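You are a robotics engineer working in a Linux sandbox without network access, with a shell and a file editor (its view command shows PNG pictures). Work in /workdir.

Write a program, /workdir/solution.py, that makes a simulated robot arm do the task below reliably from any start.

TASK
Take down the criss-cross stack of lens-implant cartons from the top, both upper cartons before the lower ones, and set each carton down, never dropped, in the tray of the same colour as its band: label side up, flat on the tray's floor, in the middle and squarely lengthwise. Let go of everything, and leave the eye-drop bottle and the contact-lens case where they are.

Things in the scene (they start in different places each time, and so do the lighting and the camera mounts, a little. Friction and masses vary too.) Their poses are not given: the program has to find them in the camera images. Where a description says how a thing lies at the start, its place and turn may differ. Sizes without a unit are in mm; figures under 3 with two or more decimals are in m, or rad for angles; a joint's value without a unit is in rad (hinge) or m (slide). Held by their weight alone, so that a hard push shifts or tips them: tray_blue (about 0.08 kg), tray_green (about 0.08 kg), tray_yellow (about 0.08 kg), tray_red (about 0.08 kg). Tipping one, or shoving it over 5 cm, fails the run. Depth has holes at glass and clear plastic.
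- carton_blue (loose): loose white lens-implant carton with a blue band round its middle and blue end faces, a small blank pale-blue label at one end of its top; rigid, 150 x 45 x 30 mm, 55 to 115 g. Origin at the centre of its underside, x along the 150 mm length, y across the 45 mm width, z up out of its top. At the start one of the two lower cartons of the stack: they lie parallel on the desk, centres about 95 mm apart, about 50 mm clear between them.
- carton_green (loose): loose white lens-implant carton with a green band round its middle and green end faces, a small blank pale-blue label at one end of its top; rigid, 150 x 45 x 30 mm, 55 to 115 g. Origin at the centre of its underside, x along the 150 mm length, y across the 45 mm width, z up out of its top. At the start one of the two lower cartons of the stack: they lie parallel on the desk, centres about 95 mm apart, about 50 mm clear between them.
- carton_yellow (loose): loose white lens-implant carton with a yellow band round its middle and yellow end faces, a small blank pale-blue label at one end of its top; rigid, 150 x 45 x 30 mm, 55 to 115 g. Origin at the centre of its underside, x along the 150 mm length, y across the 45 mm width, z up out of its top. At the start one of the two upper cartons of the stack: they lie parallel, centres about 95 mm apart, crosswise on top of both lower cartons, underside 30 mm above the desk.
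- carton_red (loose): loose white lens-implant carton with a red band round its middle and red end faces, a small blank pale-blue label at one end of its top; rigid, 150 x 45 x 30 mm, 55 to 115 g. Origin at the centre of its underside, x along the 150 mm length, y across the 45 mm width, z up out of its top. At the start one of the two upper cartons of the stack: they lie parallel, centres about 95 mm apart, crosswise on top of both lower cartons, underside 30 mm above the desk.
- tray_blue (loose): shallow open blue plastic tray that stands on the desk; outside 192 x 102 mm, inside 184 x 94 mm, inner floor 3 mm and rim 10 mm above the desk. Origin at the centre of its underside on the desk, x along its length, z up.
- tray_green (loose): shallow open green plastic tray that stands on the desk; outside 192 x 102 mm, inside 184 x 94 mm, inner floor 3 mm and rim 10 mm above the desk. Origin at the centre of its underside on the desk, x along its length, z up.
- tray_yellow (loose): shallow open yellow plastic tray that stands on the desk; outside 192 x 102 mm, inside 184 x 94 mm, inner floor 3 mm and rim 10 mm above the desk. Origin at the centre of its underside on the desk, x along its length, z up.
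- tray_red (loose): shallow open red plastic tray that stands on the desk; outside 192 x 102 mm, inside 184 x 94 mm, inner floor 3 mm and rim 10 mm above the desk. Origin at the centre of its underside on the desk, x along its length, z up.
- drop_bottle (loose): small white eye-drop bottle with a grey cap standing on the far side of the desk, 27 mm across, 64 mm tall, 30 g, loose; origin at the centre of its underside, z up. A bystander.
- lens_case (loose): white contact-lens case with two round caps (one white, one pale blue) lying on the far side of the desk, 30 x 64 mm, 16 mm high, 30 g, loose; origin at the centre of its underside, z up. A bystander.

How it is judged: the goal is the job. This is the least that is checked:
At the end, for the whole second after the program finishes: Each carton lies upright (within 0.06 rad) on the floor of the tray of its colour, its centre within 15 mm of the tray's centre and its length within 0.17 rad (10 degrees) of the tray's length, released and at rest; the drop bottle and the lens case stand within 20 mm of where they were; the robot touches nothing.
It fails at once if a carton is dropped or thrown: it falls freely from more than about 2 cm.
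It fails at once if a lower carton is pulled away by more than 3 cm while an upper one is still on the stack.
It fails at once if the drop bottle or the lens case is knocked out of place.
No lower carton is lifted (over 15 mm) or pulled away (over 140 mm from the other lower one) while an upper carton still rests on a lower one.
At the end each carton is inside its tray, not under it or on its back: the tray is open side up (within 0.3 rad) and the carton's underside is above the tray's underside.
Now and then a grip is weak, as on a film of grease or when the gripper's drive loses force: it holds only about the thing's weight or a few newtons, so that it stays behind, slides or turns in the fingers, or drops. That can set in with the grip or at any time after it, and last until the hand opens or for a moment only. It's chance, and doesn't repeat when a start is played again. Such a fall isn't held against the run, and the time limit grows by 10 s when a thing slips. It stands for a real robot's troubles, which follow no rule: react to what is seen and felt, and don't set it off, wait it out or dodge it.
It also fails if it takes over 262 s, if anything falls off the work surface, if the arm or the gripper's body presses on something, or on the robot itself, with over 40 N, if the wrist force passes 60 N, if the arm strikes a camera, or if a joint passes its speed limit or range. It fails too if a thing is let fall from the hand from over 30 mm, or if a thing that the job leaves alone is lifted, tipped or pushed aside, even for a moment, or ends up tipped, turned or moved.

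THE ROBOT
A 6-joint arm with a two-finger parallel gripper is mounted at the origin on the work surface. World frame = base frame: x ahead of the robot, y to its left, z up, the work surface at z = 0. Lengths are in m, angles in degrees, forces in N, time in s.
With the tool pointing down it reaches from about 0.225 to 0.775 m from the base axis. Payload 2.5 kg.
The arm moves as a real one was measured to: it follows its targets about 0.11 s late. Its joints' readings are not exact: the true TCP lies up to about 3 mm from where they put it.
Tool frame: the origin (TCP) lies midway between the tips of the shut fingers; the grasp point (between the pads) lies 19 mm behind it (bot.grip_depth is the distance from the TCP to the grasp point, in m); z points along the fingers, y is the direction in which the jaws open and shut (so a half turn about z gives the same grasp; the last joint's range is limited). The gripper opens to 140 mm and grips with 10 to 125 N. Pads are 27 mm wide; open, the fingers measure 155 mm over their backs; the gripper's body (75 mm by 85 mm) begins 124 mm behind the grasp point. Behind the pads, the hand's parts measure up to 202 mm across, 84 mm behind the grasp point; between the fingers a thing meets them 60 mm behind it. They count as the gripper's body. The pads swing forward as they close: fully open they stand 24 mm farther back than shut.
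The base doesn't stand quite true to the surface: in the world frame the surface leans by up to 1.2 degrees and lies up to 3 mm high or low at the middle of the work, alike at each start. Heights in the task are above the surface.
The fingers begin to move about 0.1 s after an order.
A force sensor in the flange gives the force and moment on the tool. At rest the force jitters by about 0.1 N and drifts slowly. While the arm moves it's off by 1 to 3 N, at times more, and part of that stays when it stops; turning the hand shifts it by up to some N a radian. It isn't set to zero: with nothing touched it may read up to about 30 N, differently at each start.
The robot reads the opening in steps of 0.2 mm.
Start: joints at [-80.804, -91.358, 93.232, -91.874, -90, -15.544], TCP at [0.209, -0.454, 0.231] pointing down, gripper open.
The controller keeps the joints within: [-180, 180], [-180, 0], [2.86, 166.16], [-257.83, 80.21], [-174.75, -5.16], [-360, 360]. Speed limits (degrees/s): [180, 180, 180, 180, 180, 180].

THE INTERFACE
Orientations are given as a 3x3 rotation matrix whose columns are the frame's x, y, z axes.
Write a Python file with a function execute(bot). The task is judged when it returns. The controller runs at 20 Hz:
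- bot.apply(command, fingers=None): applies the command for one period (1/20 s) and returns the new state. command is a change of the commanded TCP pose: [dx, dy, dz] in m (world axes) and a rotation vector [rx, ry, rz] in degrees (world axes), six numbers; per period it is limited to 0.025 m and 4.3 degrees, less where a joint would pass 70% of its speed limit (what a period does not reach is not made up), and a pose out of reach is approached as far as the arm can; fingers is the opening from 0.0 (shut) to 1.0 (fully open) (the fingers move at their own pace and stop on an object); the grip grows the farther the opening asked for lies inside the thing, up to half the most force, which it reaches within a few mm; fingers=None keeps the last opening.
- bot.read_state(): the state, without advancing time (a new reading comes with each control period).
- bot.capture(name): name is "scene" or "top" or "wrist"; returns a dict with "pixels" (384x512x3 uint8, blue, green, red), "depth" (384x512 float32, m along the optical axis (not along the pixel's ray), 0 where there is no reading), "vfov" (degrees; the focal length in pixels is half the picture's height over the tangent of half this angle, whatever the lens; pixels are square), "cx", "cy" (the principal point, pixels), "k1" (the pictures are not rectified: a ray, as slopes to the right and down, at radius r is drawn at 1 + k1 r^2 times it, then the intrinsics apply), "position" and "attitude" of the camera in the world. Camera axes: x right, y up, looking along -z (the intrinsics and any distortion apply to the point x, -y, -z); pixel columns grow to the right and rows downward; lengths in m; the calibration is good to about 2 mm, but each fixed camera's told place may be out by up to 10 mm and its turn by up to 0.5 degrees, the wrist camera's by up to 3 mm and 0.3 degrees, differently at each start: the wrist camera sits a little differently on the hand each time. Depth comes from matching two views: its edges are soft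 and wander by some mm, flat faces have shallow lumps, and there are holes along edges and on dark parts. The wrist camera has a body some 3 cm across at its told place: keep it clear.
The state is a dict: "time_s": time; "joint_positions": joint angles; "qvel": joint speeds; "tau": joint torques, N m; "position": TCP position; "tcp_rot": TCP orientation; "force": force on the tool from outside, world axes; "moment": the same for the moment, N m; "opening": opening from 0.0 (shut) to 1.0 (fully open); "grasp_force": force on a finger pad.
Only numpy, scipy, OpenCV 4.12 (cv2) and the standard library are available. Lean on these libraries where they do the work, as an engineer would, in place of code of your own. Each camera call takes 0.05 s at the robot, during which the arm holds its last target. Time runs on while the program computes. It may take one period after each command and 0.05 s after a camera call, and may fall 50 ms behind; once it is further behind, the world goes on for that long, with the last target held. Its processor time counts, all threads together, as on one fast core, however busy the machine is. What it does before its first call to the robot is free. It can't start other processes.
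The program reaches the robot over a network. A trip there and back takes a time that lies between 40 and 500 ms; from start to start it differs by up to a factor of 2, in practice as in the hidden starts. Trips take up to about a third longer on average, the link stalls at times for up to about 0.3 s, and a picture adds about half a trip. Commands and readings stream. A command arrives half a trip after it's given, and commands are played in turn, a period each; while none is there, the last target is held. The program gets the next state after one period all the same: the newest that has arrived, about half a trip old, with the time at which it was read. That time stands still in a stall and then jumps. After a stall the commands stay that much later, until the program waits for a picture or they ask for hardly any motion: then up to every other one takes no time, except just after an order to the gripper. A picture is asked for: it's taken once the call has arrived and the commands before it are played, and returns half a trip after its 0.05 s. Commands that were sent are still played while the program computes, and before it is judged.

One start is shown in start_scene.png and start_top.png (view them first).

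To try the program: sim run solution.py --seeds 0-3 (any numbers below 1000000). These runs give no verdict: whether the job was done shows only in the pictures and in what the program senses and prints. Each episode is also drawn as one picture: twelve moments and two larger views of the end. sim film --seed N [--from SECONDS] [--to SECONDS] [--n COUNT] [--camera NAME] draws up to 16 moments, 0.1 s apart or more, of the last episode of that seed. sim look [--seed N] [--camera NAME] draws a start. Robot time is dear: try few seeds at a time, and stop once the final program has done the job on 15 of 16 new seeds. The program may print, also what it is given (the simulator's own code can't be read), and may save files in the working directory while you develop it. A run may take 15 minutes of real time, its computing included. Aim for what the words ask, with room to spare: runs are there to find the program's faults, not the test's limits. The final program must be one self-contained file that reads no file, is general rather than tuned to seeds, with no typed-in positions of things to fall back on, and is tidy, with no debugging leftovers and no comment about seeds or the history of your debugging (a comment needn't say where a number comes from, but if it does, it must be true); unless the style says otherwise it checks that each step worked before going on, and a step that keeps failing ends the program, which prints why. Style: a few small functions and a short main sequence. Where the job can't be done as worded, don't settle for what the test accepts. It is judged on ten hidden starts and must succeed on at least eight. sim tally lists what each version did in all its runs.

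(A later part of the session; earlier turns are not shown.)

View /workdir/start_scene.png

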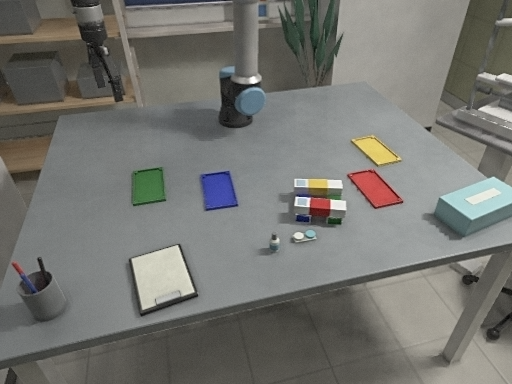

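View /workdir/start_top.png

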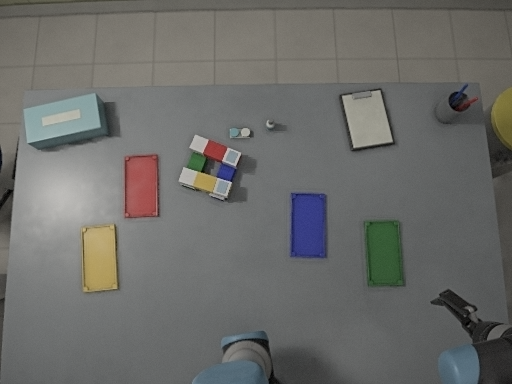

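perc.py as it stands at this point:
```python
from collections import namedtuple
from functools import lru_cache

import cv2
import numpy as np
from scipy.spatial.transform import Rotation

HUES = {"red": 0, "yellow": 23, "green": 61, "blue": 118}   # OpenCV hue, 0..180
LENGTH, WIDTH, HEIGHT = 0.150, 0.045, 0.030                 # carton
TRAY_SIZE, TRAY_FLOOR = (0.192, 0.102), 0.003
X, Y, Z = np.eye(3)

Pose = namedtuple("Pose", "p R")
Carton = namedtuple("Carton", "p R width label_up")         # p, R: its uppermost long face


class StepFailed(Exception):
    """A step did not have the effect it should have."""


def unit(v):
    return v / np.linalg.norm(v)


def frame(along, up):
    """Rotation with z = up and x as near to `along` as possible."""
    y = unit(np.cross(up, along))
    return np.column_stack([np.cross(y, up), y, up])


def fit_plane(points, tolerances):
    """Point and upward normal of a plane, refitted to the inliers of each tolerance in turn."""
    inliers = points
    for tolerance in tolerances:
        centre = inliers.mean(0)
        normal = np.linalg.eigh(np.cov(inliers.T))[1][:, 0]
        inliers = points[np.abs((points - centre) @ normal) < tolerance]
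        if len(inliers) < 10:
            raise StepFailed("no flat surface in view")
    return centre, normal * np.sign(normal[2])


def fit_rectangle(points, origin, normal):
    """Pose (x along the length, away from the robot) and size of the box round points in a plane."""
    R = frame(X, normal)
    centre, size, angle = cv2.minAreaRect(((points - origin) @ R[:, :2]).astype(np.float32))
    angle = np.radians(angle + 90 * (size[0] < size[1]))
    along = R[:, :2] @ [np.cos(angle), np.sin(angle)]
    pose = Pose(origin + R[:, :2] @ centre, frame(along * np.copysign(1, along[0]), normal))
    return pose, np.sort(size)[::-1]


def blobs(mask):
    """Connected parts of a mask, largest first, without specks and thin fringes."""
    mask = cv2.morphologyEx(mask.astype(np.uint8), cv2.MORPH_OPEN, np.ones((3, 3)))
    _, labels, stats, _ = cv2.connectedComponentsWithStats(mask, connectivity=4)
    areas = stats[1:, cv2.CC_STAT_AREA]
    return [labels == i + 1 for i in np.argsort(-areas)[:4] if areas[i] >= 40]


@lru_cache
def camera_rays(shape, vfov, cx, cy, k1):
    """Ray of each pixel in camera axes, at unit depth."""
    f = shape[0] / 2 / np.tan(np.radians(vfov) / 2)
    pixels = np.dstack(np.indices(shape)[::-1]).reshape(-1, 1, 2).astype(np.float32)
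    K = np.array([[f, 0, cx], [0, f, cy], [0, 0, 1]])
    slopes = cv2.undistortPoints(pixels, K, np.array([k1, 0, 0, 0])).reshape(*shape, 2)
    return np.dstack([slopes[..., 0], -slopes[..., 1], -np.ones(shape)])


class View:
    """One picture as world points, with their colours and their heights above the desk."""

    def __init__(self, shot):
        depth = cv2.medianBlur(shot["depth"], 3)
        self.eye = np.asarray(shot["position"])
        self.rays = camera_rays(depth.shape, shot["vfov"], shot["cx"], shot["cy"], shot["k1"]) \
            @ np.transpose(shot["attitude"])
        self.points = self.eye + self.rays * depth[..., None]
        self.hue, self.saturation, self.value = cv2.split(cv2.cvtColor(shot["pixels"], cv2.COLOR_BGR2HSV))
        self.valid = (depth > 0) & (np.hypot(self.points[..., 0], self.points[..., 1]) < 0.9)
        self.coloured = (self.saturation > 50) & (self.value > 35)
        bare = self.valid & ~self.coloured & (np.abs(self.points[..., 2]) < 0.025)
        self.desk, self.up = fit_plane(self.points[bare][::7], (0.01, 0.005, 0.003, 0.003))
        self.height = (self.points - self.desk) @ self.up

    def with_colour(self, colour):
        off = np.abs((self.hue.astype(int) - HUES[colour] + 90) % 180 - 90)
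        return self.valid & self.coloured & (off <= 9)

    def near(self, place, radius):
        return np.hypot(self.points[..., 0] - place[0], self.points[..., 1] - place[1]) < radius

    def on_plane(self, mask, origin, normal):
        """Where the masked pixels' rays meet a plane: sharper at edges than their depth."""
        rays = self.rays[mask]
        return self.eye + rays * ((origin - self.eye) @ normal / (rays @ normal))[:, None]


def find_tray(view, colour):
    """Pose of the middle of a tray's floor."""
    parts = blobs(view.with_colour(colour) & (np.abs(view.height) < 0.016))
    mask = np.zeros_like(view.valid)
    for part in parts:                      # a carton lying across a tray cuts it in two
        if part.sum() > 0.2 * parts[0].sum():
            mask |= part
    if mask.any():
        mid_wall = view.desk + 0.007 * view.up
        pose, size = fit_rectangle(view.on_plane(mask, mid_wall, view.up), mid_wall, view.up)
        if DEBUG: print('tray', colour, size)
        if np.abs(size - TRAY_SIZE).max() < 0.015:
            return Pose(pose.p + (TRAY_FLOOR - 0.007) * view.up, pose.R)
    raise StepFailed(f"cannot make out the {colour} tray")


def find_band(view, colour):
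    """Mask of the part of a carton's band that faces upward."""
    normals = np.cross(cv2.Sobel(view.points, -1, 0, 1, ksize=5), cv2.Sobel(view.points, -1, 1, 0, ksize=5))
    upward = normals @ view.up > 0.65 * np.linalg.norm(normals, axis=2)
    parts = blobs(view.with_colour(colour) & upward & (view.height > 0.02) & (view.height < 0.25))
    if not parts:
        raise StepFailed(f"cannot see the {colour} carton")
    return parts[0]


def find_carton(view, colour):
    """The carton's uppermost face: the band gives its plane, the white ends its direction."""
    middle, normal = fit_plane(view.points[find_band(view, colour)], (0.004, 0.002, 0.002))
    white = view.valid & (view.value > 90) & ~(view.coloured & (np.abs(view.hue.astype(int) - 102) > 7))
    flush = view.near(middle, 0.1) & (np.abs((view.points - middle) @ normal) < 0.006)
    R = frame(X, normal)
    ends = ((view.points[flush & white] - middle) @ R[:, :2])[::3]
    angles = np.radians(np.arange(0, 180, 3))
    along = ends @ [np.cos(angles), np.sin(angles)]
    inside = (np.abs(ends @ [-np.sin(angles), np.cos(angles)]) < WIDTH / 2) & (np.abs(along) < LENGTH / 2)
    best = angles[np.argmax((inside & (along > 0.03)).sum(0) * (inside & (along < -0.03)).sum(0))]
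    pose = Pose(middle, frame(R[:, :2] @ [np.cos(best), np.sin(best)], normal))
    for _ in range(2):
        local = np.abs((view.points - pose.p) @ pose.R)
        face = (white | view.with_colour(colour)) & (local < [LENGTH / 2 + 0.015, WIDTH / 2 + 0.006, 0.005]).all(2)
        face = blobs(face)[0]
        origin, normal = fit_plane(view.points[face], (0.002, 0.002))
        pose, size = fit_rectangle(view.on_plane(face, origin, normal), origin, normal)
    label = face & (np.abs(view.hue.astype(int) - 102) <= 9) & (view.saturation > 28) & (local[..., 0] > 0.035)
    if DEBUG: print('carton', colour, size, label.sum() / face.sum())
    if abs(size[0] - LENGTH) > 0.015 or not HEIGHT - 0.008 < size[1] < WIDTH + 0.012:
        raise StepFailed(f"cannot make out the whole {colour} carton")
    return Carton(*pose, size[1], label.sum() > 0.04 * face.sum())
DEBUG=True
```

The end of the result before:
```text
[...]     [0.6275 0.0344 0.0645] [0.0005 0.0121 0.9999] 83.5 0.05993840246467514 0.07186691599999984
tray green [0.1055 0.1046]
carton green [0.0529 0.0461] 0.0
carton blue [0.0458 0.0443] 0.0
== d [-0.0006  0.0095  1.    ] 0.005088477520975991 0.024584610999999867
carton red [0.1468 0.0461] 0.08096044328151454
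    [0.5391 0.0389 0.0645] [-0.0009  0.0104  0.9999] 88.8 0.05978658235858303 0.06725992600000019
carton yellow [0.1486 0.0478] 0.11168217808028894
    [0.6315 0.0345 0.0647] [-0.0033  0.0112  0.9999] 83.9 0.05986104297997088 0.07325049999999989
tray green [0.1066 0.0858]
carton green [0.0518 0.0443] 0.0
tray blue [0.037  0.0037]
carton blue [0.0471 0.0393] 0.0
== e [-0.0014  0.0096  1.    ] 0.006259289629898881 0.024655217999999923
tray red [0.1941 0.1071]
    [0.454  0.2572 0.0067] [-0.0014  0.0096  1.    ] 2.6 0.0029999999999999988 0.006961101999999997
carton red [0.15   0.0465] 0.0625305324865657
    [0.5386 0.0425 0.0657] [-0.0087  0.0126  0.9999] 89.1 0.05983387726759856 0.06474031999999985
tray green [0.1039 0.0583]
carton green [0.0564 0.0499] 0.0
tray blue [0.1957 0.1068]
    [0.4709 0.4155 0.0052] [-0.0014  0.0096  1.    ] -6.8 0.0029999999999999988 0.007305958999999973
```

```bash
cd /workdir; cat > arm.py <<'E'


class Arm:
    """Streams smooth moves to the robot and keeps track of the commanded pose."""

    def __init__(self, bot):
        self.bot = bot
        self.state = bot.read_state()
        self.target = self.pose()

    def pose(self):
        return Pose(np.array(self.state["position"]), np.array(self.state["tcp_rot"]))

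    def gap(self):
        return self.state["opening"] * STROKE

    def step(self, shift=np.zeros(3), turn=np.zeros(3), gap=None):
        self.state = self.bot.apply(np.r_[shift, turn], None if gap is None else gap / STROKE)
        R = Rotation.from_rotvec(turn, degrees=True).as_matrix()
        self.target = Pose(self.target.p + shift, R @ self.target.R)

    def wait(self, done, seconds):
        for _ in range(round(seconds * RATE)):
            if done():
                return True
            self.step()
        return done()

    def arrived(self):
        shift, turn = difference(self.pose(), self.target)
        return np.linalg.norm(shift) < 0.0005 and np.linalg.norm(turn) < 0.2 \
            and np.abs(self.state["qvel"]).max() < 1

    def move(self, goal, speed=0.35, gap=None):
        shift, turn = difference(self.target, goal)
        distance = np.linalg.norm(shift)
        seconds = max(1.57 * distance / speed, 1.57 * np.linalg.norm(turn) / 75, np.sqrt(5 * distance / 1.2), 0.2)
        for share in np.diff(1 - np.cos(np.linspace(0, np.pi, int(seconds * RATE) + 2))) / 2:
            self.step(shift * share, turn * share, gap)
        print('settle',self.wait(self.arrived, 2.5), self.state['time_s'])

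STROKE=0.14; RATE=20
def difference(a, b):
    return b.p - a.p, Rotation.from_matrix(b.R @ a.R.T).as_rotvec(degrees=True)
FLIP=np.diag([1,-1,-1.])
E
cat > ex2b.py <<'E'
import pickle,time
np.set_printoptions(precision=4,suppress=True,linewidth=160)
def execute(bot):
    S=[]
    def look(n):
        S.append((bot.capture(n),bot.read_state()));return View(S[-1][0])
    arm=Arm(bot)
    top=look('top');t=find_tray(top,'red');c=find_carton(top,'red')
    def over(p,R): arm.move(Pose(p*[1,1,0]+0.22*Z-0.085*R[:,0],frame(R[:,0],Z)@FLIP))
    over(t.p,t.R);t=find_tray(look('wrist'),'red')
    over(c.p,c.R);v=look('wrist');c=find_carton(v,'red')
    R=frame(c.R[:,0],v.up)@FLIP
    arm.move(Pose(c.p+0.03*v.up,R),gap=0.07); look('wrist')
    arm.move(Pose(c.p-0.022*v.up,R),0.08)
    for g in [0.05,0.047,0.046,0.045,0.0445,0.044,0.0435,0.043,0.042,0.041,0.039,0.043]:
        arm.step(gap=g);arm.wait(lambda:False,0.9);print(g,arm.gap(),arm.state['grasp_force'],arm.state['force'])
    arm.move(Pose(c.p+0.02*v.up,R),0.1);print(arm.state['force'],arm.state['grasp_force'])
    def held():
        h=find_carton(look('wrist'),'red');P=arm.pose();h=Pose((h.p-P.p)@P.R,P.R.T@h.R);print(h);return h
    held()
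    R=t.R@FLIP
    arm.move(Pose(np.r_[t.p[:2],arm.target.p[2]],R));h=held()
    up=t.R[:,2]
    arm.move(Pose(t.p+(0.03+0.004)*up-R@h.p,R),0.1);held()
    f0=arm.state['force'].copy()
    for i in range(20):
        arm.step(-0.0005*up);arm.wait(lambda:False,0.8);f=arm.state['force']-f0
        print(4-0.5*(i+1),f,arm.state['position']-arm.target.p,arm.state['grasp_force'])
        if f[2]>22:break
    held()
    arm.step(gap=0.065)
    for i in range(20):arm.step();print(arm.state['time_s'],round(arm.gap(),4),arm.state['force']-f0)
    arm.move(Pose(arm.target.p+0.06*up,R),0.1);over(t.p,t.R);v=look('wrist');print(find_carton(v,'red'),find_tray(v,'red'))
    pickle.dump(S,open('data/ex2.pkl','wb'))
E
sed -i 's/TRAY_SIZE).max() < 0.015/TRAY_SIZE).max() < 0.02/' perc.py
cat perc.py arm.py ex2b.py > ex2.py; sim run ex2.py --seeds 3
python3 -c "
import pickle,cv2,numpy as np
S=pickle.load(open('data/ex2.pkl','rb'));im=[s[0]['pixels'] for s in S]
cv2.imwrite('m.png',np.vstack([np.hstack(im[i:i+3]) for i in (0,3,6)]))"
```

View /workdir/m.png

```text
seed 3: ran (52.28 s, 0.52 s of it while the program computed)
  peaks (forces smoothed over 0.04 s; joint_speed as a share of its limit): {'wrist_N': 23.26, 'joint_speed': 0.39}
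  printed:
    tray red [0.197  0.1094]
    carton red [0.1425 0.0428] 0.12883435582822086
    settle True 4.95
    tray red [0.1948 0.1059]
    settle True 8.325
    carton red [0.1473 0.0454] 0.12346146563150918
    settle True 10.975
    settle True 13.6917
    0.05 0.049965999999999997 0.0 [3.2676 0.7437 0.4908]
    0.047 0.046978 0.0 [3.3163 1.1427 0.2577]
    0.046 0.045982 0.19350450485944748 [2.9973 0.2737 0.8213]
    0.045 0.044986 1.6540887393057346 [ 2.459  -0.1756  1.5786]
    0.0445 0.04482 6.515543460845947 [2.2363 0.2537 2.4746]
    0.044 0.044488 11.85889407992363 [2.0564 0.0183 2.8029]
    0.0435 0.044156 17.445838451385498 [1.9629 0.611  3.7701]
    0.043 0.043824 23.130556046962738 [1.7208 0.2386 4.4569]
    0.042 0.043325999999999996 34.54055607318878 [0.845  0.5198 6.2223]
    0.041 0.042662 45.92025876045227 [0.5693 0.8445 8.1755]
    0.039 0.041831999999999994 61.34406822944584 [0.3982 1.1437 9.7147]
    0.043 0.043325999999999996 34.07209753990173 [2.4036 0.673  4.9892]
    settle True 26.7
    [ 3.2996  0.7557 -0.5084] 33.657830357551575
    carton red [0.1491 0.0467] 0.11998931052912881
    Pose(p=array([ 0.001 ,  0.0005, -0.0215]), R=array([[ 1.    , -0.0009,  0.0031],
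           [-0.0009, -1.    ,  0.0004],
           [ 0.0031, -0.0004, -1.    ]]))
    settle True 30.25
    carton red [0.1493 0.0538] 0.11967115295365643
    Pose(p=array([ 0.0016,  0.0007, -0.0214]), R=array([[ 0.9998, -0.0216,  0.0028],
           [-0.0216, -0.9998, -0.0004],
           [ 0.0028,  0.0003, -1.    ]]))
    settle True 33.1333
    carton red [0.1504 0.0551] 0.11857029807438671
    Pose(p=array([ 0.0014,  0.0004, -0.0211]), R=array([[ 0.9998, -0.0205,  0.0024],
           [-0.0205, -0.9998,  0.0009],
           [ 0.0024, -0.001 , -1.    ]]))
    3.5 [-0.0425 -0.2905 -0.0633] [-0.0001 -0.     -0.0001] 33.684425354003906
    3.0 [-0.0325 -0.5382  0.0911] [-0.0001 -0.      0.    ] 33.683990836143494
    2.5 [ 0.6512 -0.4906  0.138 ] [-0. -0. -0.] 33.684200048446655
    2.0 [ 0.0734 -0.488   0.4163] [-0.     -0.      0.0004] 33.68419826030731
    1.5 [ 0.2957 -1.1053 -0.4669] [-0.0001 -0.      0.    ] 33.68449509143829
    1.0 [ 0.6053 -1.0921  0.2294] [-0.0001 -0.     -0.0001] 33.68451654911041
    0.5 [-0.001  -1.195   0.7732] [-0.0001 -0.     -0.    ] 33.68479907512665
    0.0 [-0.5837 -0.9639  0.2245] [-0.0001 -0.     -0.    ] 33.68423402309418
    -0.5 [-1.6296 -0.8969  3.8314] [0.     0.     0.0001] 33.94006848335266
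    -1.0 [-2.8404 -1.6415 10.1141] [0.0003 0.0001 0.0006] 34.43809747695923
    -1.5 [-4.5353 -1.8925 16.3534] [0.0005 0.0002 0.001 ] 34.91920530796051
    -2.0 [-5.8275 -2.7251 22.9183] [0.0008 0.0003 0.0014] 35.40332078933716
    carton red [0.149 0.055] 0.11939017951425554
    Pose(p=array([ 0.0015,  0.001 , -0.0215]), R=array([[ 0.9997, -0.0221,  0.0059],
           [-0.0221, -0.9998, -0.0005],
           [ 0.0059,  0.0004, -1.    ]]))
    45.35 0.0433 [-6.0275 -2.632  23.1759]
    45.4 0.0433 [-6.0502 -2.5511 23.2722]
    45.45 0.0433 [-6.1142 -2.2117 23.1312]
    45.5 0.0433 [-6.4022 -2.5042 23.427 ]
    45.55 0.0433 [-6.0159 -2.5999 23.0979]
    45.6 0.0433 [-6.1746 -2.5807 23.1948]
    45.6417 0.0433 [-6.2777 -2.5299 22.8833]
    45.65 0.0433 [-6.2101 -2.5831 23.21  ]
    45.7 0.0433 [-6.2385 -2.6163 23.0884]
    45.75 0.0433 [-6.1299 -2.3402 23.2187]
    45.8 0.0433 [-5.9036 -2.507  23.1231]
    45.85 0.0433 [-5.8753 -2.5229 23.079 ]
    45.95 0.0631 [-0.2509 -0.5899  0.3192]
    46.0 0.0649 [-0.082  -1.0959  0.2898]
    46.05 0.0651 [-0.3348 -1.2492  0.1258]
    46.1 0.0651 [-0.4029 -1.1613  0.1437]
    46.15 0.0651 [-0.4779 -1.2175 -0.0906]
    46.2 0.0651 [-0.6778 -1.1214  0.0646]
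    46.25 0.0651 [-0.884  -0.8645 -0.0883]
    46.2667 0.0651 [-0.5552 -1.3633 -0.0183]
    settle True 47.9917
    settle True 49.6667
    carton red [0.1487 0.0467] 0.12048716833405829
    tray red [0.1942 0.1061]
    Carton(p=array([0.4417, 0.3166, 0.0372]), R=array([[ 0.9914, -0.131 ,  0.0041],
           [ 0.131 ,  0.9914,  0.0029],
           [-0.0045, -0.0024,  1.    ]]), width=np.float64(0.04667304456233978), label_up=np.True_) Pose(p=array([0.442 , 0.3149, 0.0072]), R=array([[ 0.9891, -0.1475,  0.0019],
           [ 0.1475,  0.989 ,  0.0061],
           [-0.0028, -0.0057,  1.    ]]))
seed 3 drawn, picture: /workdir/pics/film_3_3.png
1 run
```

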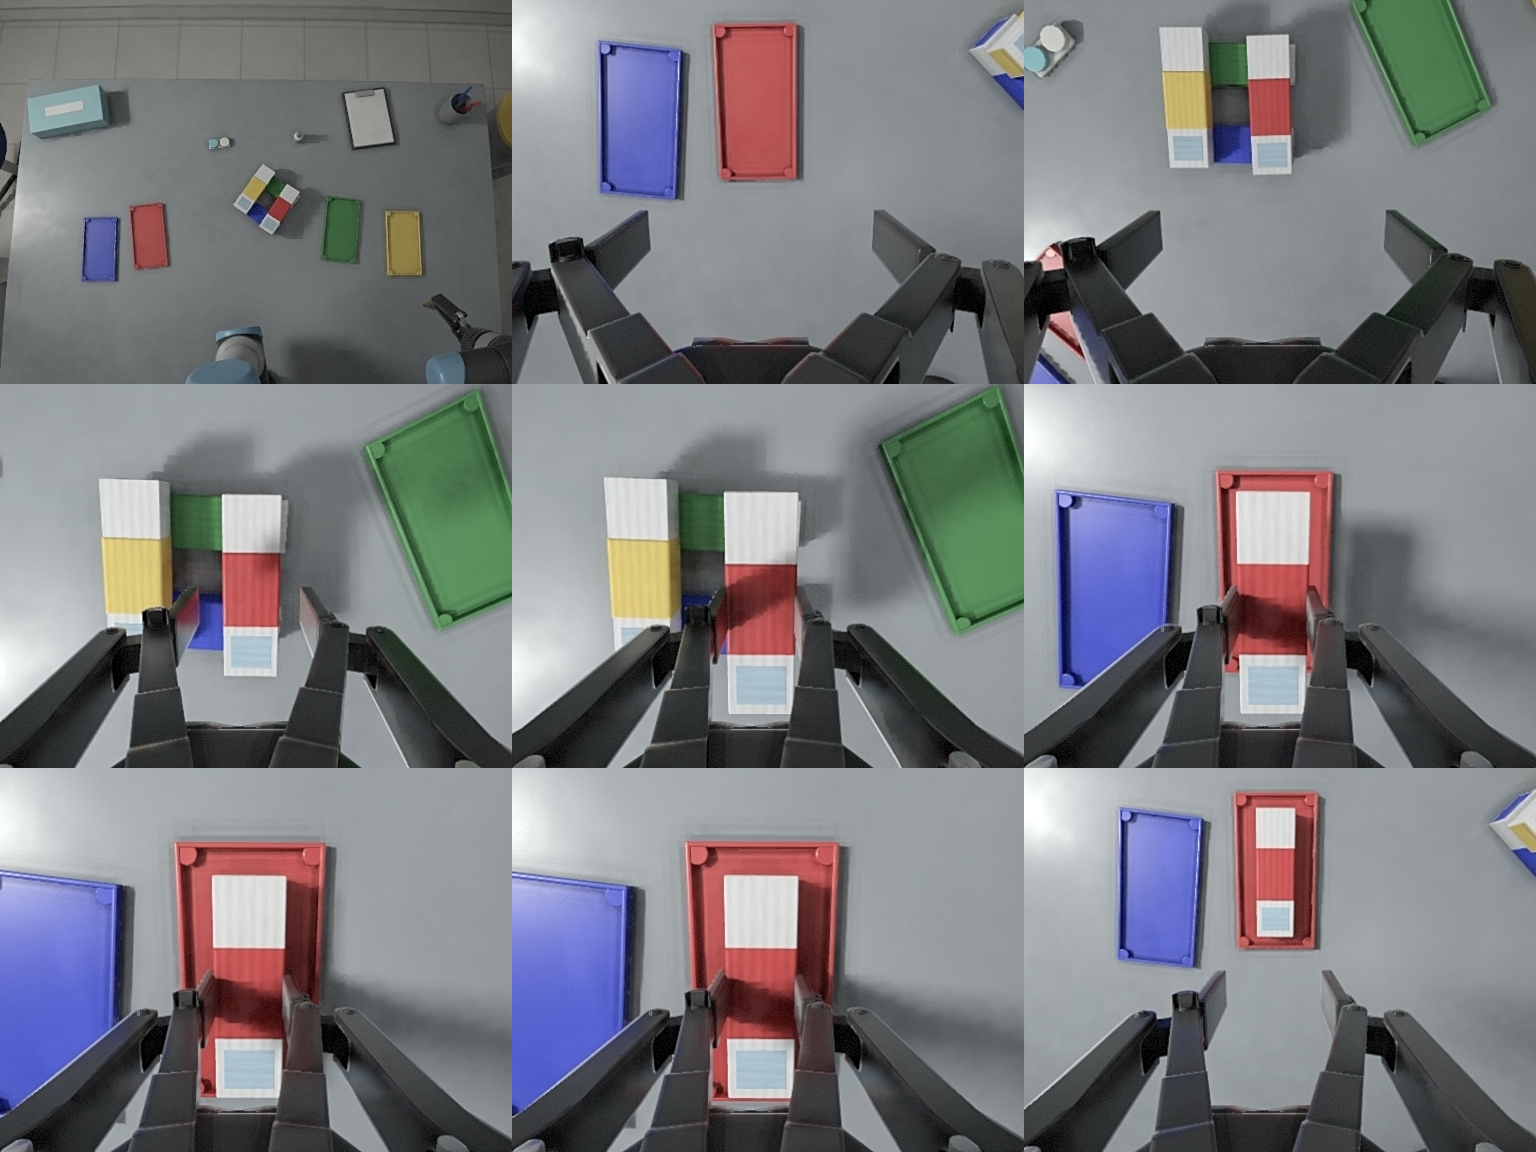

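```bash
cd /workdir; cat > solution.py <<'E'
"""Take down a criss-cross stack of cartons and set each one in the tray of its colour.

The top camera says roughly where things are; the wrist camera measures each tray and carton,
checks the carton in the hand and checks the result. Lengths are in m, angles in degrees.
"""
from collections import namedtuple
from functools import lru_cache

import cv2
import numpy as np
from scipy.spatial.transform import Rotation

HUES = {"red": 0, "yellow": 23, "green": 61, "blue": 118}   # OpenCV hue, 0..180
LABEL_HUE = 102
LENGTH, WIDTH, HEIGHT = 0.150, 0.045, 0.030                 # carton
TRAY_SIZE, TRAY_FLOOR = (0.192, 0.102), 0.003
RATE, STROKE, MIN_REACH = 20, 0.140, 0.25                   # robot
SQUEEZE = 0.0017        # closing this far inside a carton grips it with about 20 N
CLEARANCE = 0.030       # under a carried carton
LOOK_HEIGHT = 0.22
ATTEMPTS = 4

X, Y, Z = np.eye(3)
DOWN = np.diag([1.0, -1.0, -1.0])                           # turns a z-up frame into a tool frame

Pose = namedtuple("Pose", "p R")
Carton = namedtuple("Carton", "p R width label_up")         # of its uppermost long face


class StepFailed(Exception):
    """A step did not have the effect it should have."""


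# ---------------------------------------------------------------- geometry

def frame(along, up):
    """Rotation with z = up and x as near to `along` as possible."""
    y = np.cross(up, along)
    y /= np.linalg.norm(y)
    return np.column_stack([np.cross(y, up), y, up])


def angle(a, b):
    return np.degrees(np.arccos(np.clip(a @ b, -1, 1)))


def difference(a, b):
    """Shift and rotation vector that take pose a to pose b."""
    return b.p - a.p, Rotation.from_matrix(b.R @ a.R.T).as_rotvec(degrees=True)


def between(a, b, share):
    shift, turn = difference(a, b)
    return Pose(a.p + share * shift, Rotation.from_rotvec(share * turn, degrees=True).as_matrix() @ a.R)


def shifted(pose, shift):
    return Pose(pose.p + shift, pose.R)


def in_box(points, pose, half_size):
    return (np.abs((points - pose.p) @ pose.R) < half_size).all(-1)


def fit_plane(points, tolerances):
    """Point and upward normal of a plane, refitted to the inliers of each tolerance in turn."""
    inliers = points
    for tolerance in tolerances:
        if len(inliers) < 10:
            raise StepFailed("no flat surface in view")
        centre = inliers.mean(0)
        normal = np.linalg.eigh(np.cov(inliers.T))[1][:, 0]
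        inliers = points[np.abs((points - centre) @ normal) < tolerance]
    return centre, normal * np.sign(normal[2])


def fit_rectangle(points, origin, normal):
    """Pose (x along the length, away from the robot) and size of the box round points in a plane."""
    axes = frame(X, normal)[:, :2]
    centre, size, turn = cv2.minAreaRect(((points - origin) @ axes).astype(np.float32))
    turn = np.radians(turn + 90 * (size[0] < size[1]))
    along = axes @ [np.cos(turn), np.sin(turn)]
    return Pose(origin + axes @ centre, frame(along * np.copysign(1, along[0]), normal)), np.sort(size)[::-1]


# ---------------------------------------------------------------- seeing

@lru_cache
def camera_rays(shape, vfov, cx, cy, k1):
    """Ray of each pixel in camera axes, at unit depth."""
    f = shape[0] / 2 / np.tan(np.radians(vfov) / 2)
    pixels = np.dstack(np.indices(shape)[::-1]).reshape(-1, 1, 2).astype(np.float32)
    K = np.array([[f, 0, cx], [0, f, cy], [0, 0, 1]])
    slopes = cv2.undistortPoints(pixels, K, np.array([k1, 0, 0, 0])).reshape(*shape, 2)
    return np.dstack([slopes[..., 0], -slopes[..., 1], -np.ones(shape)])


class View:
    """One picture as world points, with their colours and their heights above the desk."""

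    def __init__(self, shot):
        depth = cv2.medianBlur(shot["depth"], 3)
        rays = camera_rays(depth.shape, shot["vfov"], shot["cx"], shot["cy"], shot["k1"])
        self.eye, self.rays = np.asarray(shot["position"]), rays @ np.transpose(shot["attitude"])
        self.points = self.eye + self.rays * depth[..., None]
        self.valid = (depth > 0) & (np.hypot(self.points[..., 0], self.points[..., 1]) < 0.88)
        self.hsv = cv2.cvtColor(shot["pixels"], cv2.COLOR_BGR2HSV).astype(int)
        grey = self.valid & (self.hsv[..., 1] <= 50)
        bare = grey & (np.abs(self.points[..., 2]) < 0.025)
        self.desk, self.up = fit_plane(self.points[bare][::7], (0.01, 0.005, 0.003, 0.003))
        self.height = (self.points - self.desk) @ self.up
        self.label = self.with_hue(LABEL_HUE, saturation=28)
        self.pale = (grey | self.label) & (self.hsv[..., 2] > 80)

    def with_hue(self, hue, saturation=50):
        off = np.abs((self.hsv[..., 0] - hue + 90) % 180 - 90)
        return self.valid & (off <= 8) & (self.hsv[..., 1] > saturation) & (self.hsv[..., 2] > 35)

    def on_plane(self, mask, origin, normal):
        """Where the masked pixels' rays meet a plane: sharper at edges than their depth."""
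        rays = self.rays[mask]
        return self.eye + rays * ((origin - self.eye) @ normal / (rays @ normal))[:, None]


def main_blobs(mask, share, what):
    """The mask's parts that are at least `share` of its largest, without specks and fringes."""
    mask = cv2.morphologyEx(mask.astype(np.uint8), cv2.MORPH_OPEN, np.ones((3, 3)))
    _, labels, stats, _ = cv2.connectedComponentsWithStats(mask, connectivity=4)
    areas = stats[1:, cv2.CC_STAT_AREA]
    if areas.max(initial=0) < 20:
        raise StepFailed(f"cannot see the {what}")
    return np.isin(labels, 1 + np.flatnonzero(areas >= share * areas.max()))


def tray_outline(view, colour):
    """Pose of the middle of a tray's floor, and the size of the part in view."""
    low = view.with_hue(HUES[colour]) & (np.abs(view.height) < 0.016)
    mask = main_blobs(low, 0.2, f"{colour} tray")           # a carton across a tray cuts it in two
    wall = view.desk + 0.007 * view.up
    pose, size = fit_rectangle(view.on_plane(mask, wall, view.up), wall, view.up)
    return shifted(pose, (TRAY_FLOOR - 0.007) * view.up), size


def find_tray(view, colour):
    pose, size = tray_outline(view, colour)
    if np.abs(size - TRAY_SIZE).max() > 0.018:
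        raise StepFailed(f"cannot make out the whole {colour} tray")
    return pose


def find_band(view, colour):
    """Points on the part of a carton's band that faces upward."""
    normals = np.cross(cv2.Sobel(view.points, -1, 0, 1, ksize=5), cv2.Sobel(view.points, -1, 1, 0, ksize=5))
    upward = normals @ view.up > 0.65 * np.linalg.norm(normals, axis=2)
    raised = (view.height > 0.02) & (view.height < 0.17)
    return view.points[main_blobs(view.with_hue(HUES[colour]) & upward & raised, 1, f"{colour} carton")]


def find_carton(view, colour):
    """A carton's uppermost face: the band gives its plane, the pale ends its outline."""
    middle, normal = fit_plane(find_band(view, colour), (0.004, 0.002, 0.002))
    R = frame(X, normal)
    ends = (view.points[view.pale & in_box(view.points, Pose(middle, R), (0.1, 0.1, 0.007))][::3] - middle) @ R
    turns = np.radians(np.arange(0, 180, 3))
    along = ends[:, :2] @ [np.cos(turns), np.sin(turns)]
    across = ends[:, :2] @ [-np.sin(turns), np.cos(turns)]
    inside = (np.abs(along) < LENGTH / 2) & (np.abs(across) < WIDTH / 2)
    turn = turns[np.argmax((inside & (along > 0.03)).sum(0) * (inside & (along < -0.03)).sum(0))]
    pose = Pose(middle, frame(R @ [np.cos(turn), np.sin(turn), 0], normal))
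    for _ in range(2):
        flush = in_box(view.points, pose, (LENGTH / 2 + 0.015, WIDTH / 2 + 0.006, 0.005))
        ends = view.pale & flush & (np.abs((view.points - pose.p) @ pose.R[:, 0]) > 0.028)
        ends = main_blobs(ends, 0.25, f"ends of the {colour} carton")
        origin, normal = fit_plane(view.points[ends], (0.002, 0.002))
        pose, size = fit_rectangle(view.on_plane(ends, origin, normal), origin, normal)
    if abs(size[0] - LENGTH) > 0.018 or not HEIGHT - 0.008 < size[1] < WIDTH + 0.012:
        raise StepFailed(f"cannot make out the whole {colour} carton")
    width = WIDTH if size[1] > (WIDTH + HEIGHT) / 2 else HEIGHT
    return Carton(*pose, width, (view.label & ends).sum() > 0.08 * ends.sum())


def is_seated(view, colour, tray):
    """Whether the carton lies label up, flat, in the middle of its tray and lengthwise."""
    try:
        carton = find_carton(view, colour)
    except StepFailed:
        return False
    skew = angle(carton.R[:, 0], tray.R[:, 0])
    return (carton.label_up and in_box(carton.p - HEIGHT * view.up, tray, (0.007, 0.007, 0.003))
            and min(skew, 180 - skew) < 5 and angle(carton.R[:, 2], view.up) < 2.5)


class Desk:
    """What is known of the desk: rough places of trays and cartons, and a map of heights."""
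    CELL, CELLS = 0.005, 360

    def __init__(self):
        self.trays, self.cartons = {}, {}
        self.heights = np.zeros((self.CELLS, self.CELLS))

    def update_heights(self, view):
        robot = cv2.dilate((view.height > 0.14).astype(np.uint8), np.ones((9, 9)))
        seen = view.valid & (robot == 0) & (view.height > -0.02)
        cells = tuple((view.points[seen][:, :2] / self.CELL + self.CELLS / 2).astype(int).T)
        self.heights[cells] = 0
        np.maximum.at(self.heights, cells, view.height[seen])

    def highest_under(self, poses, carton):
        """Height of the tallest thing that the hand and its carton pass over at these tool poses."""
        cells = np.argwhere(self.heights > 0.006)
        heights = self.heights[tuple(cells.T)]
        points = np.c_[(cells + 0.5 - self.CELLS / 2) * self.CELL, heights]
        swept = np.any([in_box(points, pose, (LENGTH / 2 + 0.02, 0.05, 1)) for pose in poses], axis=0)
        itself = in_box(points, carton, (LENGTH / 2 + 0.015, WIDTH / 2 + 0.015, 1))
        return heights[swept & ~itself].max(initial=0)


# ---------------------------------------------------------------- moving

class Arm:
    """Streams smooth moves to the robot and keeps track of what was commanded."""

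    def __init__(self, bot):
        self.bot, self.state = bot, bot.read_state()
        self.home = self.target = self.pose()
        self.gap = self.state["opening"] * STROKE

    def pose(self):
        return Pose(np.array(self.state["position"]), np.array(self.state["tcp_rot"]))

    def holding(self):
        return self.state["grasp_force"] > 0.2

    def step(self, pose=None):
        pose = pose or self.target
        self.state = self.bot.apply(np.concatenate(difference(self.target, pose)), self.gap / STROKE)
        self.target = pose

    def wait(self, done, seconds=2.5):
        for _ in range(round(seconds * RATE)):
            if done():
                return True
            self.step()
        return done()

    def settled(self):
        shift, turn = difference(self.pose(), self.target)
        return np.linalg.norm(shift) < 0.0005 and np.linalg.norm(turn) < 0.2 \
            and np.abs(self.state["qvel"]).max() < 1

    def move(self, goal, speed=0.35, settle=True, interrupt=lambda: False):
        """Move in a line, keeping clear of the base. Ends early if `interrupt` turns true."""
        start = self.target
        distance, turn = map(np.linalg.norm, difference(start, goal))
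        seconds = max(np.pi / 2 * distance / speed, np.pi / 2 * turn / 70, 2 * np.sqrt(distance), 0.1)
        for phase in np.linspace(0, np.pi, int(seconds * RATE) + 2)[1:]:
            p, R = between(start, goal, (1 - np.cos(phase)) / 2)
            outward = max(1, MIN_REACH / np.hypot(p[0], p[1]))
            self.step(Pose(p * [outward, outward, 1], R))
            if interrupt():
                return
        if settle and not self.wait(self.settled):
            self.target = self.pose()
            raise StepFailed("the arm did not reach its target")

    def set_gap(self, gap):
        """Work the fingers gently and wait until they have followed."""
        for self.gap in np.linspace(self.gap, gap, 10):
            self.step()
        self.wait(lambda: abs(self.state["opening"] * STROKE - gap) < 0.003)
        self.wait(lambda: False, 0.3)

    def lower(self, distance, seen_free):
        """Go down until something bears the load; the last 3 mm and any beyond are felt for.

        While feeling, the target never leads the reported pose by more than 1.2 mm, which
        bounds the force however late the readings come.
        """
        unloaded, floor = self.state["force"][2], self.target.p[2] - distance

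        def touching():
            return self.state["force"][2] - unloaded > 4.5

        if seen_free > 0.003:
            self.move(shifted(self.target, (0.003 - seen_free) * Z), 0.06, settle=False,
                      interrupt=lambda: self.state["force"][2] - unloaded > 10)
            self.wait(lambda: self.settled() or touching())
        for _ in range(30 * RATE):
            if touching() or self.pose().p[2] < floor:
                break
            leading = self.pose().p[2] - self.target.p[2] > 0.001
            self.step(shifted(self.target, (0 if leading else -0.0002) * Z))
        return touching()


# ---------------------------------------------------------------- the job

def survey(arm, desk):
    """With the arm out of the way, note roughly where the trays and cartons are."""
    arm.move(arm.home)
    view = View(arm.bot.capture("top"))
    desk.update_heights(view)
    for colour in HUES:
        try:
            desk.trays[colour] = tray_outline(view, colour)[0].p
            desk.cartons[colour] = find_band(view, colour).mean(0)
        except StepFailed:
            if colour not in desk.cartons:
                raise


def look_at(arm, desk, place):
    """Wrist view from above a place, with the place ahead of the open fingers."""
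    arm.gap = STROKE
    arm.move(Pose(np.r_[place[0] - 0.08, place[1], LOOK_HEIGHT], DOWN))
    view = View(arm.bot.capture("wrist"))
    desk.update_heights(view)
    return view


def plan_grip(view, carton):
    """Tool pose and finger gap for a grip across the carton, as central and deep as there is room for."""
    around = view.points[view.valid & in_box(view.points, carton, (0.1, 0.1, 0.1))]
    x, y, z = ((around - carton.p) @ carton.R).T
    for along in (0, 0.02, -0.02, 0.04, -0.04):
        for depth in (0.023, 0.017, 0.012):
            for play in (0.012, 0.006):
                beside = np.abs(y) - carton.width / 2
                in_way = (np.abs(x - along) < 0.018) & (beside > 0.005) & (z > -depth - 0.002) \
                    & (beside < play + 0.012 + 0.5 * np.maximum(z, 0))
                if in_way.sum() < 10:
                    return Pose(carton.p + carton.R @ [along, 0, -depth], carton.R @ DOWN), carton.width + 2 * play
    raise StepFailed("no room for the fingers beside the carton")


def pick(arm, view, carton):
    grip, gap = plan_grip(view, carton)
    arm.gap = gap
    arm.move(shifted(grip, -0.05 * grip.R[:, 2]))
    unloaded = arm.state["force"]
    arm.move(grip, 0.06, interrupt=lambda: np.linalg.norm(arm.state["force"] - unloaded) > 10)
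    if np.linalg.norm(arm.target.p - grip.p) > 0.001:
        raise StepFailed("the fingers met something on the way down")
    arm.set_gap(carton.width - SQUEEZE)
    if not arm.holding():
        raise StepFailed("the fingers closed on nothing")


def in_hand(arm, colour):
    """Pose of the held carton's top in the tool frame."""
    carton, tool = find_carton(View(arm.bot.capture("wrist")), colour), arm.pose()
    p, R = (carton.p - tool.p) @ tool.R, tool.R.T @ carton.R
    if not arm.holding() or p[2] > 0:
        raise StepFailed(f"the {colour} carton slipped out of the fingers")
    return Pose(p, frame(R[:, 0] * np.sign(R[0, 0]), R[:, 2]))


def tool_for(top, held):
    """Tool pose that puts the held carton's top at pose `top`."""
    R = top.R @ held.R.T
    return Pose(top.p - R @ held.p, R)


def carry(arm, desk, view, colour, carton, tray):
    """Lift the carton clear of all that lies on the way and bring it over its tray."""
    start = Pose(carton.p, frame(carton.R[:, 0], view.up))
    underside = (carton.p - view.desk) @ view.up - HEIGHT
    way = [between(start, tray, share) for share in np.linspace(0, 1, 25)]
    rise = max(desk.highest_under(way, carton) - underside, 0) + CLEARANCE
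    arm.move(shifted(arm.target, rise * Z), 0.12)
    held = in_hand(arm, colour)
    above = shifted(tray, (underside + rise + HEIGHT - TRAY_FLOOR) * Z)
    arm.move(tool_for(above, held), 0.25)


def set_down(arm, colour, tray):
    """Centre the carton over the tray as it now sits in the hand, and lower it until it touches."""
    seated = tool_for(shifted(tray, HEIGHT * tray.R[:, 2]), in_hand(arm, colour))
    free = arm.target.p[2] - seated.p[2]
    arm.move(shifted(seated, free * Z), 0.1)
    if not arm.lower(free + 0.004, free):
        raise StepFailed(f"did not feel the {colour} carton touch its tray")


def withdraw(arm):
    """Open the fingers a little and rise clear of everything."""
    if arm.gap < WIDTH:
        arm.set_gap(arm.gap + 0.016)
    if arm.target.p[2] < 0.15:
        arm.move(shifted(arm.target, (0.15 - arm.target.p[2]) * Z), 0.2, settle=False)


def put_away(arm, desk, colour):
    """Get one carton into its tray, trying again as needed. Returns whether anything went wrong."""
    for attempt in range(ATTEMPTS + 1):
        try:
            view = look_at(arm, desk, desk.trays[colour])
            tray = find_tray(view, colour)
            if is_seated(view, colour, tray):
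                return attempt > 1
            if attempt == ATTEMPTS:
                break
            view = look_at(arm, desk, desk.cartons[colour])
            carton = find_carton(view, colour)
            if not carton.label_up:
                raise StepFailed(f"the {colour} carton is not label side up")
            pick(arm, view, carton)
            carry(arm, desk, view, colour, carton, tray)
            set_down(arm, colour, tray)
            desk.cartons[colour] = tray.p
            withdraw(arm)
        except StepFailed as trouble:
            print(f"{colour} carton, try {attempt + 1}: {trouble}")
            if arm.holding():
                arm.lower(arm.pose().p[2], seen_free=0)
            withdraw(arm)
            survey(arm, desk)
    raise StepFailed(f"the {colour} carton is not in its tray after {ATTEMPTS} tries")


def execute(bot):
    arm, desk = Arm(bot), Desk()
    try:
        survey(arm, desk)
        top_down = sorted(HUES, key=lambda colour: -desk.cartons[colour][2])
        while any([put_away(arm, desk, colour) for colour in top_down]):
            print("Checking all trays again, in case the trouble disturbed one.")
        print("All four cartons are in their trays.")
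    except StepFailed as trouble:
        print(f"Stopped: {trouble}")
E
cat > hook.py <<'E'

# ---- development-only recording
import pickle as _pk, time as _tm
np.set_printoptions(precision=4,suppress=True,linewidth=160)
_exec=execute
class _Rec:
    def __init__(s,b): s.b=b;s.shots=[];s.log=[]
    def read_state(s): return s.b.read_state()
    def apply(s,c,f=None):
        st=s.b.apply(c,f);s.log.append((st,c,f));return st
    def capture(s,n):
        r=s.b.capture(n);s.shots.append((n,r,s.b.read_state()));return r
def _wrap(name,fmt):
    f=globals()[name]
    def g(*a,**k):
        r=f(*a,**k);print(f"  {_R.read_state()['time_s']:.1f} #{len(_R.shots)-1} {name}",fmt(a,r));return r
    globals()[name]=g
def _seat(a,r):
    if r or 1:
        try:
            c=find_carton(a[0],a[1]);t=a[2];d=(c.p-t.p)@t.R*1000
            if np.hypot(*d[:2])<100: return a[1],bool(r),d.round(1).tolist(),'skew %.1f tilt %.1f'%(angle(c.R[:,0],t.R[:,0]),angle(c.R[:,2],t.R[:,2]))
        except StepFailed: pass
    return a[1],bool(r)
_wrap('is_seated',_seat)
_wrap('in_hand',lambda a,r:((r.p*1000).round(1).tolist(),'pitch %.1f'%np.degrees(np.arcsin(r.R[2,0])),'z %.3f'%a[0].pose().p[2],'grip %.1f'%a[0].state['grasp_force']))
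_wrap('plan_grip',lambda a,r:(a[1].p.round(3).tolist(),'yaw %.0f tilt %.1f'%(np.degrees(np.arctan2(a[1].R[1,0],a[1].R[0,0])),angle(a[1].R[:,2],Z)),((r[0].p-a[1].p)@a[1].R*1000).round().tolist(),r[1]))
def execute(bot):
    global _R
    _R=_Rec(bot)
    try:_exec(_R)
    finally:
        fn=f'data/run_{int(_tm.time()*1000)%10**9}.pkl';print(fn);_pk.dump((_R.shots,_R.log),open(fn,'wb'))
E
cat solution.py hook.py > dev.py; sim run dev.py --seeds 4-7
```

```text
seed 4: ran (113.38 s, 1.7 s of it while the program computed)
  peaks (forces smoothed over 0.04 s; joint_speed as a share of its limit): {'wrist_N': 15.06, 'joint_speed': 0.43}
  printed:
      6.3 #1 is_seated ('red', False)
      10.0 #2 plan_grip ([0.572, -0.018, 0.063], 'yaw -75 tilt 0.7', [0.0, 0.0, -23.0], 0.069)
      17.6 #3 in_hand ([2.0, 0.5, -22.7], 'pitch 0.1', 'z 0.071', 'grip 21.0')
      22.2 #4 in_hand ([1.7, 0.1, -22.6], 'pitch 0.1', 'z 0.069', 'grip 21.0')
      31.9 #5 is_seated ('red', True, [-0.4, 0.0, 29.9], 'skew 0.7 tilt 0.1')
      37.3 #6 is_seated ('yellow', False)
      41.4 #7 plan_grip ([0.666, 0.002, 0.063], 'yaw -77 tilt 0.4', [-0.0, -0.0, -23.0], 0.069)
      49.2 #8 in_hand ([1.4, 0.5, -22.8], 'pitch 0.1', 'z 0.071', 'grip 20.9')
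      54.0 #9 in_hand ([1.1, 0.5, -22.8], 'pitch 0.1', 'z 0.075', 'grip 20.9')
      63.3 #10 is_seated ('yellow', True, [-1.3, 1.2, 29.9], 'skew 0.3 tilt 0.1')
      65.9 #11 is_seated ('green', False)
      68.5 #12 plan_grip ([0.631, -0.056, 0.033], 'yaw 14 tilt 0.5', [-0.0, 0.0, -23.0], 0.069)
      75.6 #13 in_hand ([1.4, 0.4, -22.7], 'pitch 0.2', 'z 0.050', 'grip 20.8')
      78.7 #14 in_hand ([1.1, 0.7, -22.6], 'pitch 0.1', 'z 0.052', 'grip 20.8')
      87.5 #15 is_seated ('green', True, [-2.0, 1.4, 29.9], 'skew 0.6 tilt 0.1')
      91.0 #16 is_seated ('blue', False)
      93.2 #17 plan_grip ([0.61, 0.035, 0.032], 'yaw 14 tilt 0.8', [-0.0, 0.0, -23.0], 0.069)
      100.2 #18 in_hand ([0.7, 0.4, -22.7], 'pitch 0.2', 'z 0.049', 'grip 20.8')
      102.6 #19 in_hand ([0.6, 0.2, -22.6], 'pitch 0.2', 'z 0.049', 'grip 20.8')
      111.7 #20 is_seated ('blue', True, [-1.6, -0.1, 29.9], 'skew 0.1 tilt 0.2')
    All four cartons are in their trays.
    data/run_217324101.pkl
seed 5: ran (163.76 s, 2.74 s of it while the program computed)
  peaks (forces smoothed over 0.04 s; joint_speed as a share of its limit): {'wrist_N': 15.23, 'joint_speed': 0.48}
  printed:
      5.2 #1 is_seated ('yellow', False)
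      7.7 #2 plan_grip ([0.449, -0.014, 0.065], 'yaw 78 tilt 0.6', [0.0, -0.0, -23.0], 0.069)
      15.9 #3 in_hand ([3.5, 1.0, -22.4], 'pitch 0.1', 'z 0.103', 'grip 20.3')
      19.2 #4 in_hand ([3.3, 0.7, -22.2], 'pitch 0.1', 'z 0.102', 'grip 20.3')
      29.4 #5 is_seated ('yellow', True, [-1.0, -0.4, 29.8], 'skew 0.7 tilt 0.1')
      32.6 #6 is_seated ('red', False)
      35.0 #7 plan_grip ([0.546, -0.037, 0.065], 'yaw 81 tilt 0.7', [0.0, -0.0, -23.0], 0.069)
      42.8 #8 in_hand ([3.9, 1.1, -22.2], 'pitch 0.0', 'z 0.073', 'grip 20.3')
      46.0 #9 in_hand ([3.9, 1.2, -22.2], 'pitch 0.0', 'z 0.075', 'grip 20.3')
      55.4 #10 is_seated ('red', True, [-0.9, 0.8, 29.8], 'skew 0.2 tilt 0.2')
      59.5 #11 is_seated ('green', False)
      63.2 #12 plan_grip ([0.487, -0.07, 0.035], 'yaw -8 tilt 0.6', [0.0, -0.0, -23.0], 0.069)
    green carton, try 1: the green carton slipped out of the fingers
      81.0 #15 is_seated ('green', False)
      84.7 #16 plan_grip ([0.488, -0.072, 0.035], 'yaw -8 tilt 1.0', [-0.0, 0.0, -23.0], 0.069)
      91.8 #17 in_hand ([1.6, 1.2, -22.1], 'pitch 0.2', 'z 0.077', 'grip 20.3')
      96.2 #18 in_hand ([1.6, 0.9, -22.0], 'pitch 0.2', 'z 0.074', 'grip 20.3')
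      106.1 #19 is_seated ('green', True, [-1.5, -0.8, 29.9], 'skew 0.1 tilt 0.1')
      110.9 #20 is_seated ('blue', False)
      114.2 #21 plan_grip ([0.504, 0.021, 0.035], 'yaw -9 tilt 0.4', [-0.0, -0.0, -23.0], 0.069)
      121.3 #22 in_hand ([1.8, 1.3, -22.1], 'pitch 0.2', 'z 0.076', 'grip 18.5')
      125.2 #23 in_hand ([1.4, 1.4, -21.9], 'pitch 0.1', 'z 0.080', 'grip 18.5')
    blue carton, try 1: did not feel the blue carton touch its tray
      145.9 #25 is_seated ('blue', True, [-1.5, 0.2, 29.8], 'skew 0.2 tilt 0.2')
    Checking all trays again, in case the trouble disturbed one.
      149.6 #26 is_seated ('yellow', True, [-0.8, -0.6, 29.8], 'skew 0.2 tilt 0.3')
      152.8 #27 is_seated ('red', True, [-1.0, 0.7, 29.8], 'skew 0.3 tilt 0.1')
      157.1 #28 is_seated ('green', True, [-1.2, -0.5, 29.9], 'skew 0.1 tilt 0.3')
      162.1 #29 is_seated ('blue', True, [-1.9, -0.4, 29.9], 'skew 0.8 tilt 0.1')
    All four cartons are in their trays.
    data/run_217382090.pkl
seed 6: ran (147.79 s, 2.4 s of it while the program computed)
  peaks (forces smoothed over 0.04 s; joint_speed as a share of its limit): {'wrist_N': 15.07, 'joint_speed': 0.38}
  printed:
      5.7 #1 is_seated ('red', False)
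      8.2 #2 plan_grip ([0.563, 0.038, 0.066], 'yaw -16 tilt 0.4', [0.0, 0.0, -23.0], 0.069)
    red carton, try 1: the red carton slipped out of the fingers
      25.6 #5 is_seated ('red', False)
      28.4 #6 plan_grip ([0.563, 0.038, 0.066], 'yaw -16 tilt 0.5', [0.0, 0.0, -23.0], 0.069)
      34.9 #7 in_hand ([1.0, 1.3, -23.3], 'pitch 0.0', 'z 0.104', 'grip 19.9')
      37.9 #8 in_hand ([0.4, 0.8, -23.1], 'pitch -0.0', 'z 0.102', 'grip 19.9')
      47.5 #9 is_seated ('red', True, [-0.6, 0.9, 30.1], 'skew 0.7 tilt 0.2')
      52.0 #10 is_seated ('yellow', False)
      55.7 #11 plan_grip ([0.6, 0.131, 0.065], 'yaw -19 tilt 0.4', [-0.0, 0.0, -23.0], 0.069)
      62.1 #12 in_hand ([1.1, 1.5, -23.2], 'pitch 0.1', 'z 0.073', 'grip 19.9')
      66.9 #13 in_hand ([1.1, 1.2, -23.2], 'pitch 0.0', 'z 0.077', 'grip 19.9')
      75.4 #14 is_seated ('yellow', True, [-0.8, 1.2, 30.1], 'skew 0.1 tilt 0.5')
      80.5 #15 is_seated ('green', False)
      83.8 #16 plan_grip ([0.628, 0.069, 0.035], 'yaw 71 tilt 0.4', [0.0, -0.0, -23.0], 0.069)
      91.2 #17 in_hand ([0.4, 1.1, -23.4], 'pitch 0.2', 'z 0.077', 'grip 19.9')
      95.4 #18 in_hand ([0.2, 1.0, -23.2], 'pitch 0.2', 'z 0.074', 'grip 19.9')
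      103.7 #19 is_seated ('green', True, [-0.4, 0.8, 30.1], 'skew 0.6 tilt 0.2')
      107.8 #20 is_seated ('blue', False)
      110.2 #21 plan_grip ([0.538, 0.099, 0.035], 'yaw 71 tilt 0.4', [-0.0, 0.0, -23.0], 0.069)
      117.5 #22 in_hand ([0.4, 1.1, -23.2], 'pitch 0.2', 'z 0.053', 'grip 19.9')
      120.5 #23 in_hand ([0.6, 1.4, -23.1], 'pitch 0.2', 'z 0.054', 'grip 19.8')
      128.9 #24 is_seated ('blue', True, [-1.2, 0.9, 30.1], 'skew 0.5 tilt 0.2')
    Checking all trays again, in case the trouble disturbed one.
      132.2 #25 is_seated ('red', True, [-0.5, 0.7, 30.0], 'skew 0.6 tilt 0.3')
      136.7 #26 is_seated ('yellow', True, [-0.9, 1.7, 30.1], 'skew 0.4 tilt 0.2')
      142.0 #27 is_seated ('green', True, [0.0, 0.6, 30.1], 'skew 0.2 tilt 0.4')
      146.1 #28 is_seated ('blue', True, [-0.5, 0.9, 30.1], 'skew 0.3 tilt 0.2')
    All four cartons are in their trays.
    data/run_217368649.pkl
seed 7: ran (103.45 s, 1.62 s of it while the program computed)
  peaks (forces smoothed over 0.04 s; joint_speed as a share of its limit): {'wrist_N': 17.59, 'joint_speed': 0.43}
  printed:
      3.5 #1 is_seated ('red', False)
      7.2 #2 plan_grip ([0.516, 0.09, 0.063], 'yaw 82 tilt 0.7', [0.0, -0.0, -23.0], 0.069)
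      14.6 #3 in_hand ([-1.0, -0.4, -23.6], 'pitch 0.2', 'z 0.071', 'grip 20.6')
      19.3 #4 in_hand ([-1.1, -0.4, -23.6], 'pitch 0.2', 'z 0.074', 'grip 20.6')
      27.0 #5 is_seated ('red', True, [-1.6, 0.6, 30.1], 'skew 0.7 tilt 0.3')
      31.6 #6 is_seated ('yellow', False)
      34.1 #7 plan_grip ([0.421, 0.105, 0.063], 'yaw 85 tilt 0.7', [0.0, -0.0, -23.0], 0.069)
      41.4 #8 in_hand ([-0.8, -0.3, -23.6], 'pitch 0.1', 'z 0.071', 'grip 20.5')
      44.8 #9 in_hand ([-0.7, -0.5, -23.4], 'pitch 0.1', 'z 0.069', 'grip 20.5')
      52.6 #10 is_seated ('yellow', True, [-1.5, 0.3, 30.1], 'skew 0.2 tilt 0.1')
      55.4 #11 is_seated ('green', False)
      58.6 #12 plan_grip ([0.463, 0.054, 0.033], 'yaw -6 tilt 0.7', [-0.0, -0.0, -23.0], 0.069)
      65.5 #13 in_hand ([1.6, -0.1, -23.8], 'pitch 0.1', 'z 0.072', 'grip 20.6')
      69.5 #14 in_hand ([1.0, -0.8, -23.7], 'pitch 0.1', 'z 0.068', 'grip 20.6')
      77.8 #15 is_seated ('green', True, [-0.3, -0.7, 30.1], 'skew 0.1 tilt 0.1')
      82.0 #16 is_seated ('blue', False)
      84.7 #17 plan_grip ([0.473, 0.146, 0.033], 'yaw -5 tilt 0.7', [-0.0, -0.0, -23.0], 0.069)
      91.2 #18 in_hand ([1.2, -0.4, -23.8], 'pitch 0.1', 'z 0.050', 'grip 20.6')
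      94.4 #19 in_hand ([1.0, -0.2, -23.7], 'pitch 0.1', 'z 0.051', 'grip 20.6')
      101.8 #20 is_seated ('blue', True, [-1.3, 0.2, 30.1], 'skew 0.1 tilt 0.1')
    All four cartons are in their trays.
    data/run_217313533.pkl
seed 4 drawn, picture: /workdir/pics/film_7_4.png
seed 5 drawn, picture: /workdir/pics/film_7_5.png
seed 6 drawn, picture: /workdir/pics/film_7_6.png
seed 7 drawn, picture: /workdir/pics/film_7_7.png
4 run
```

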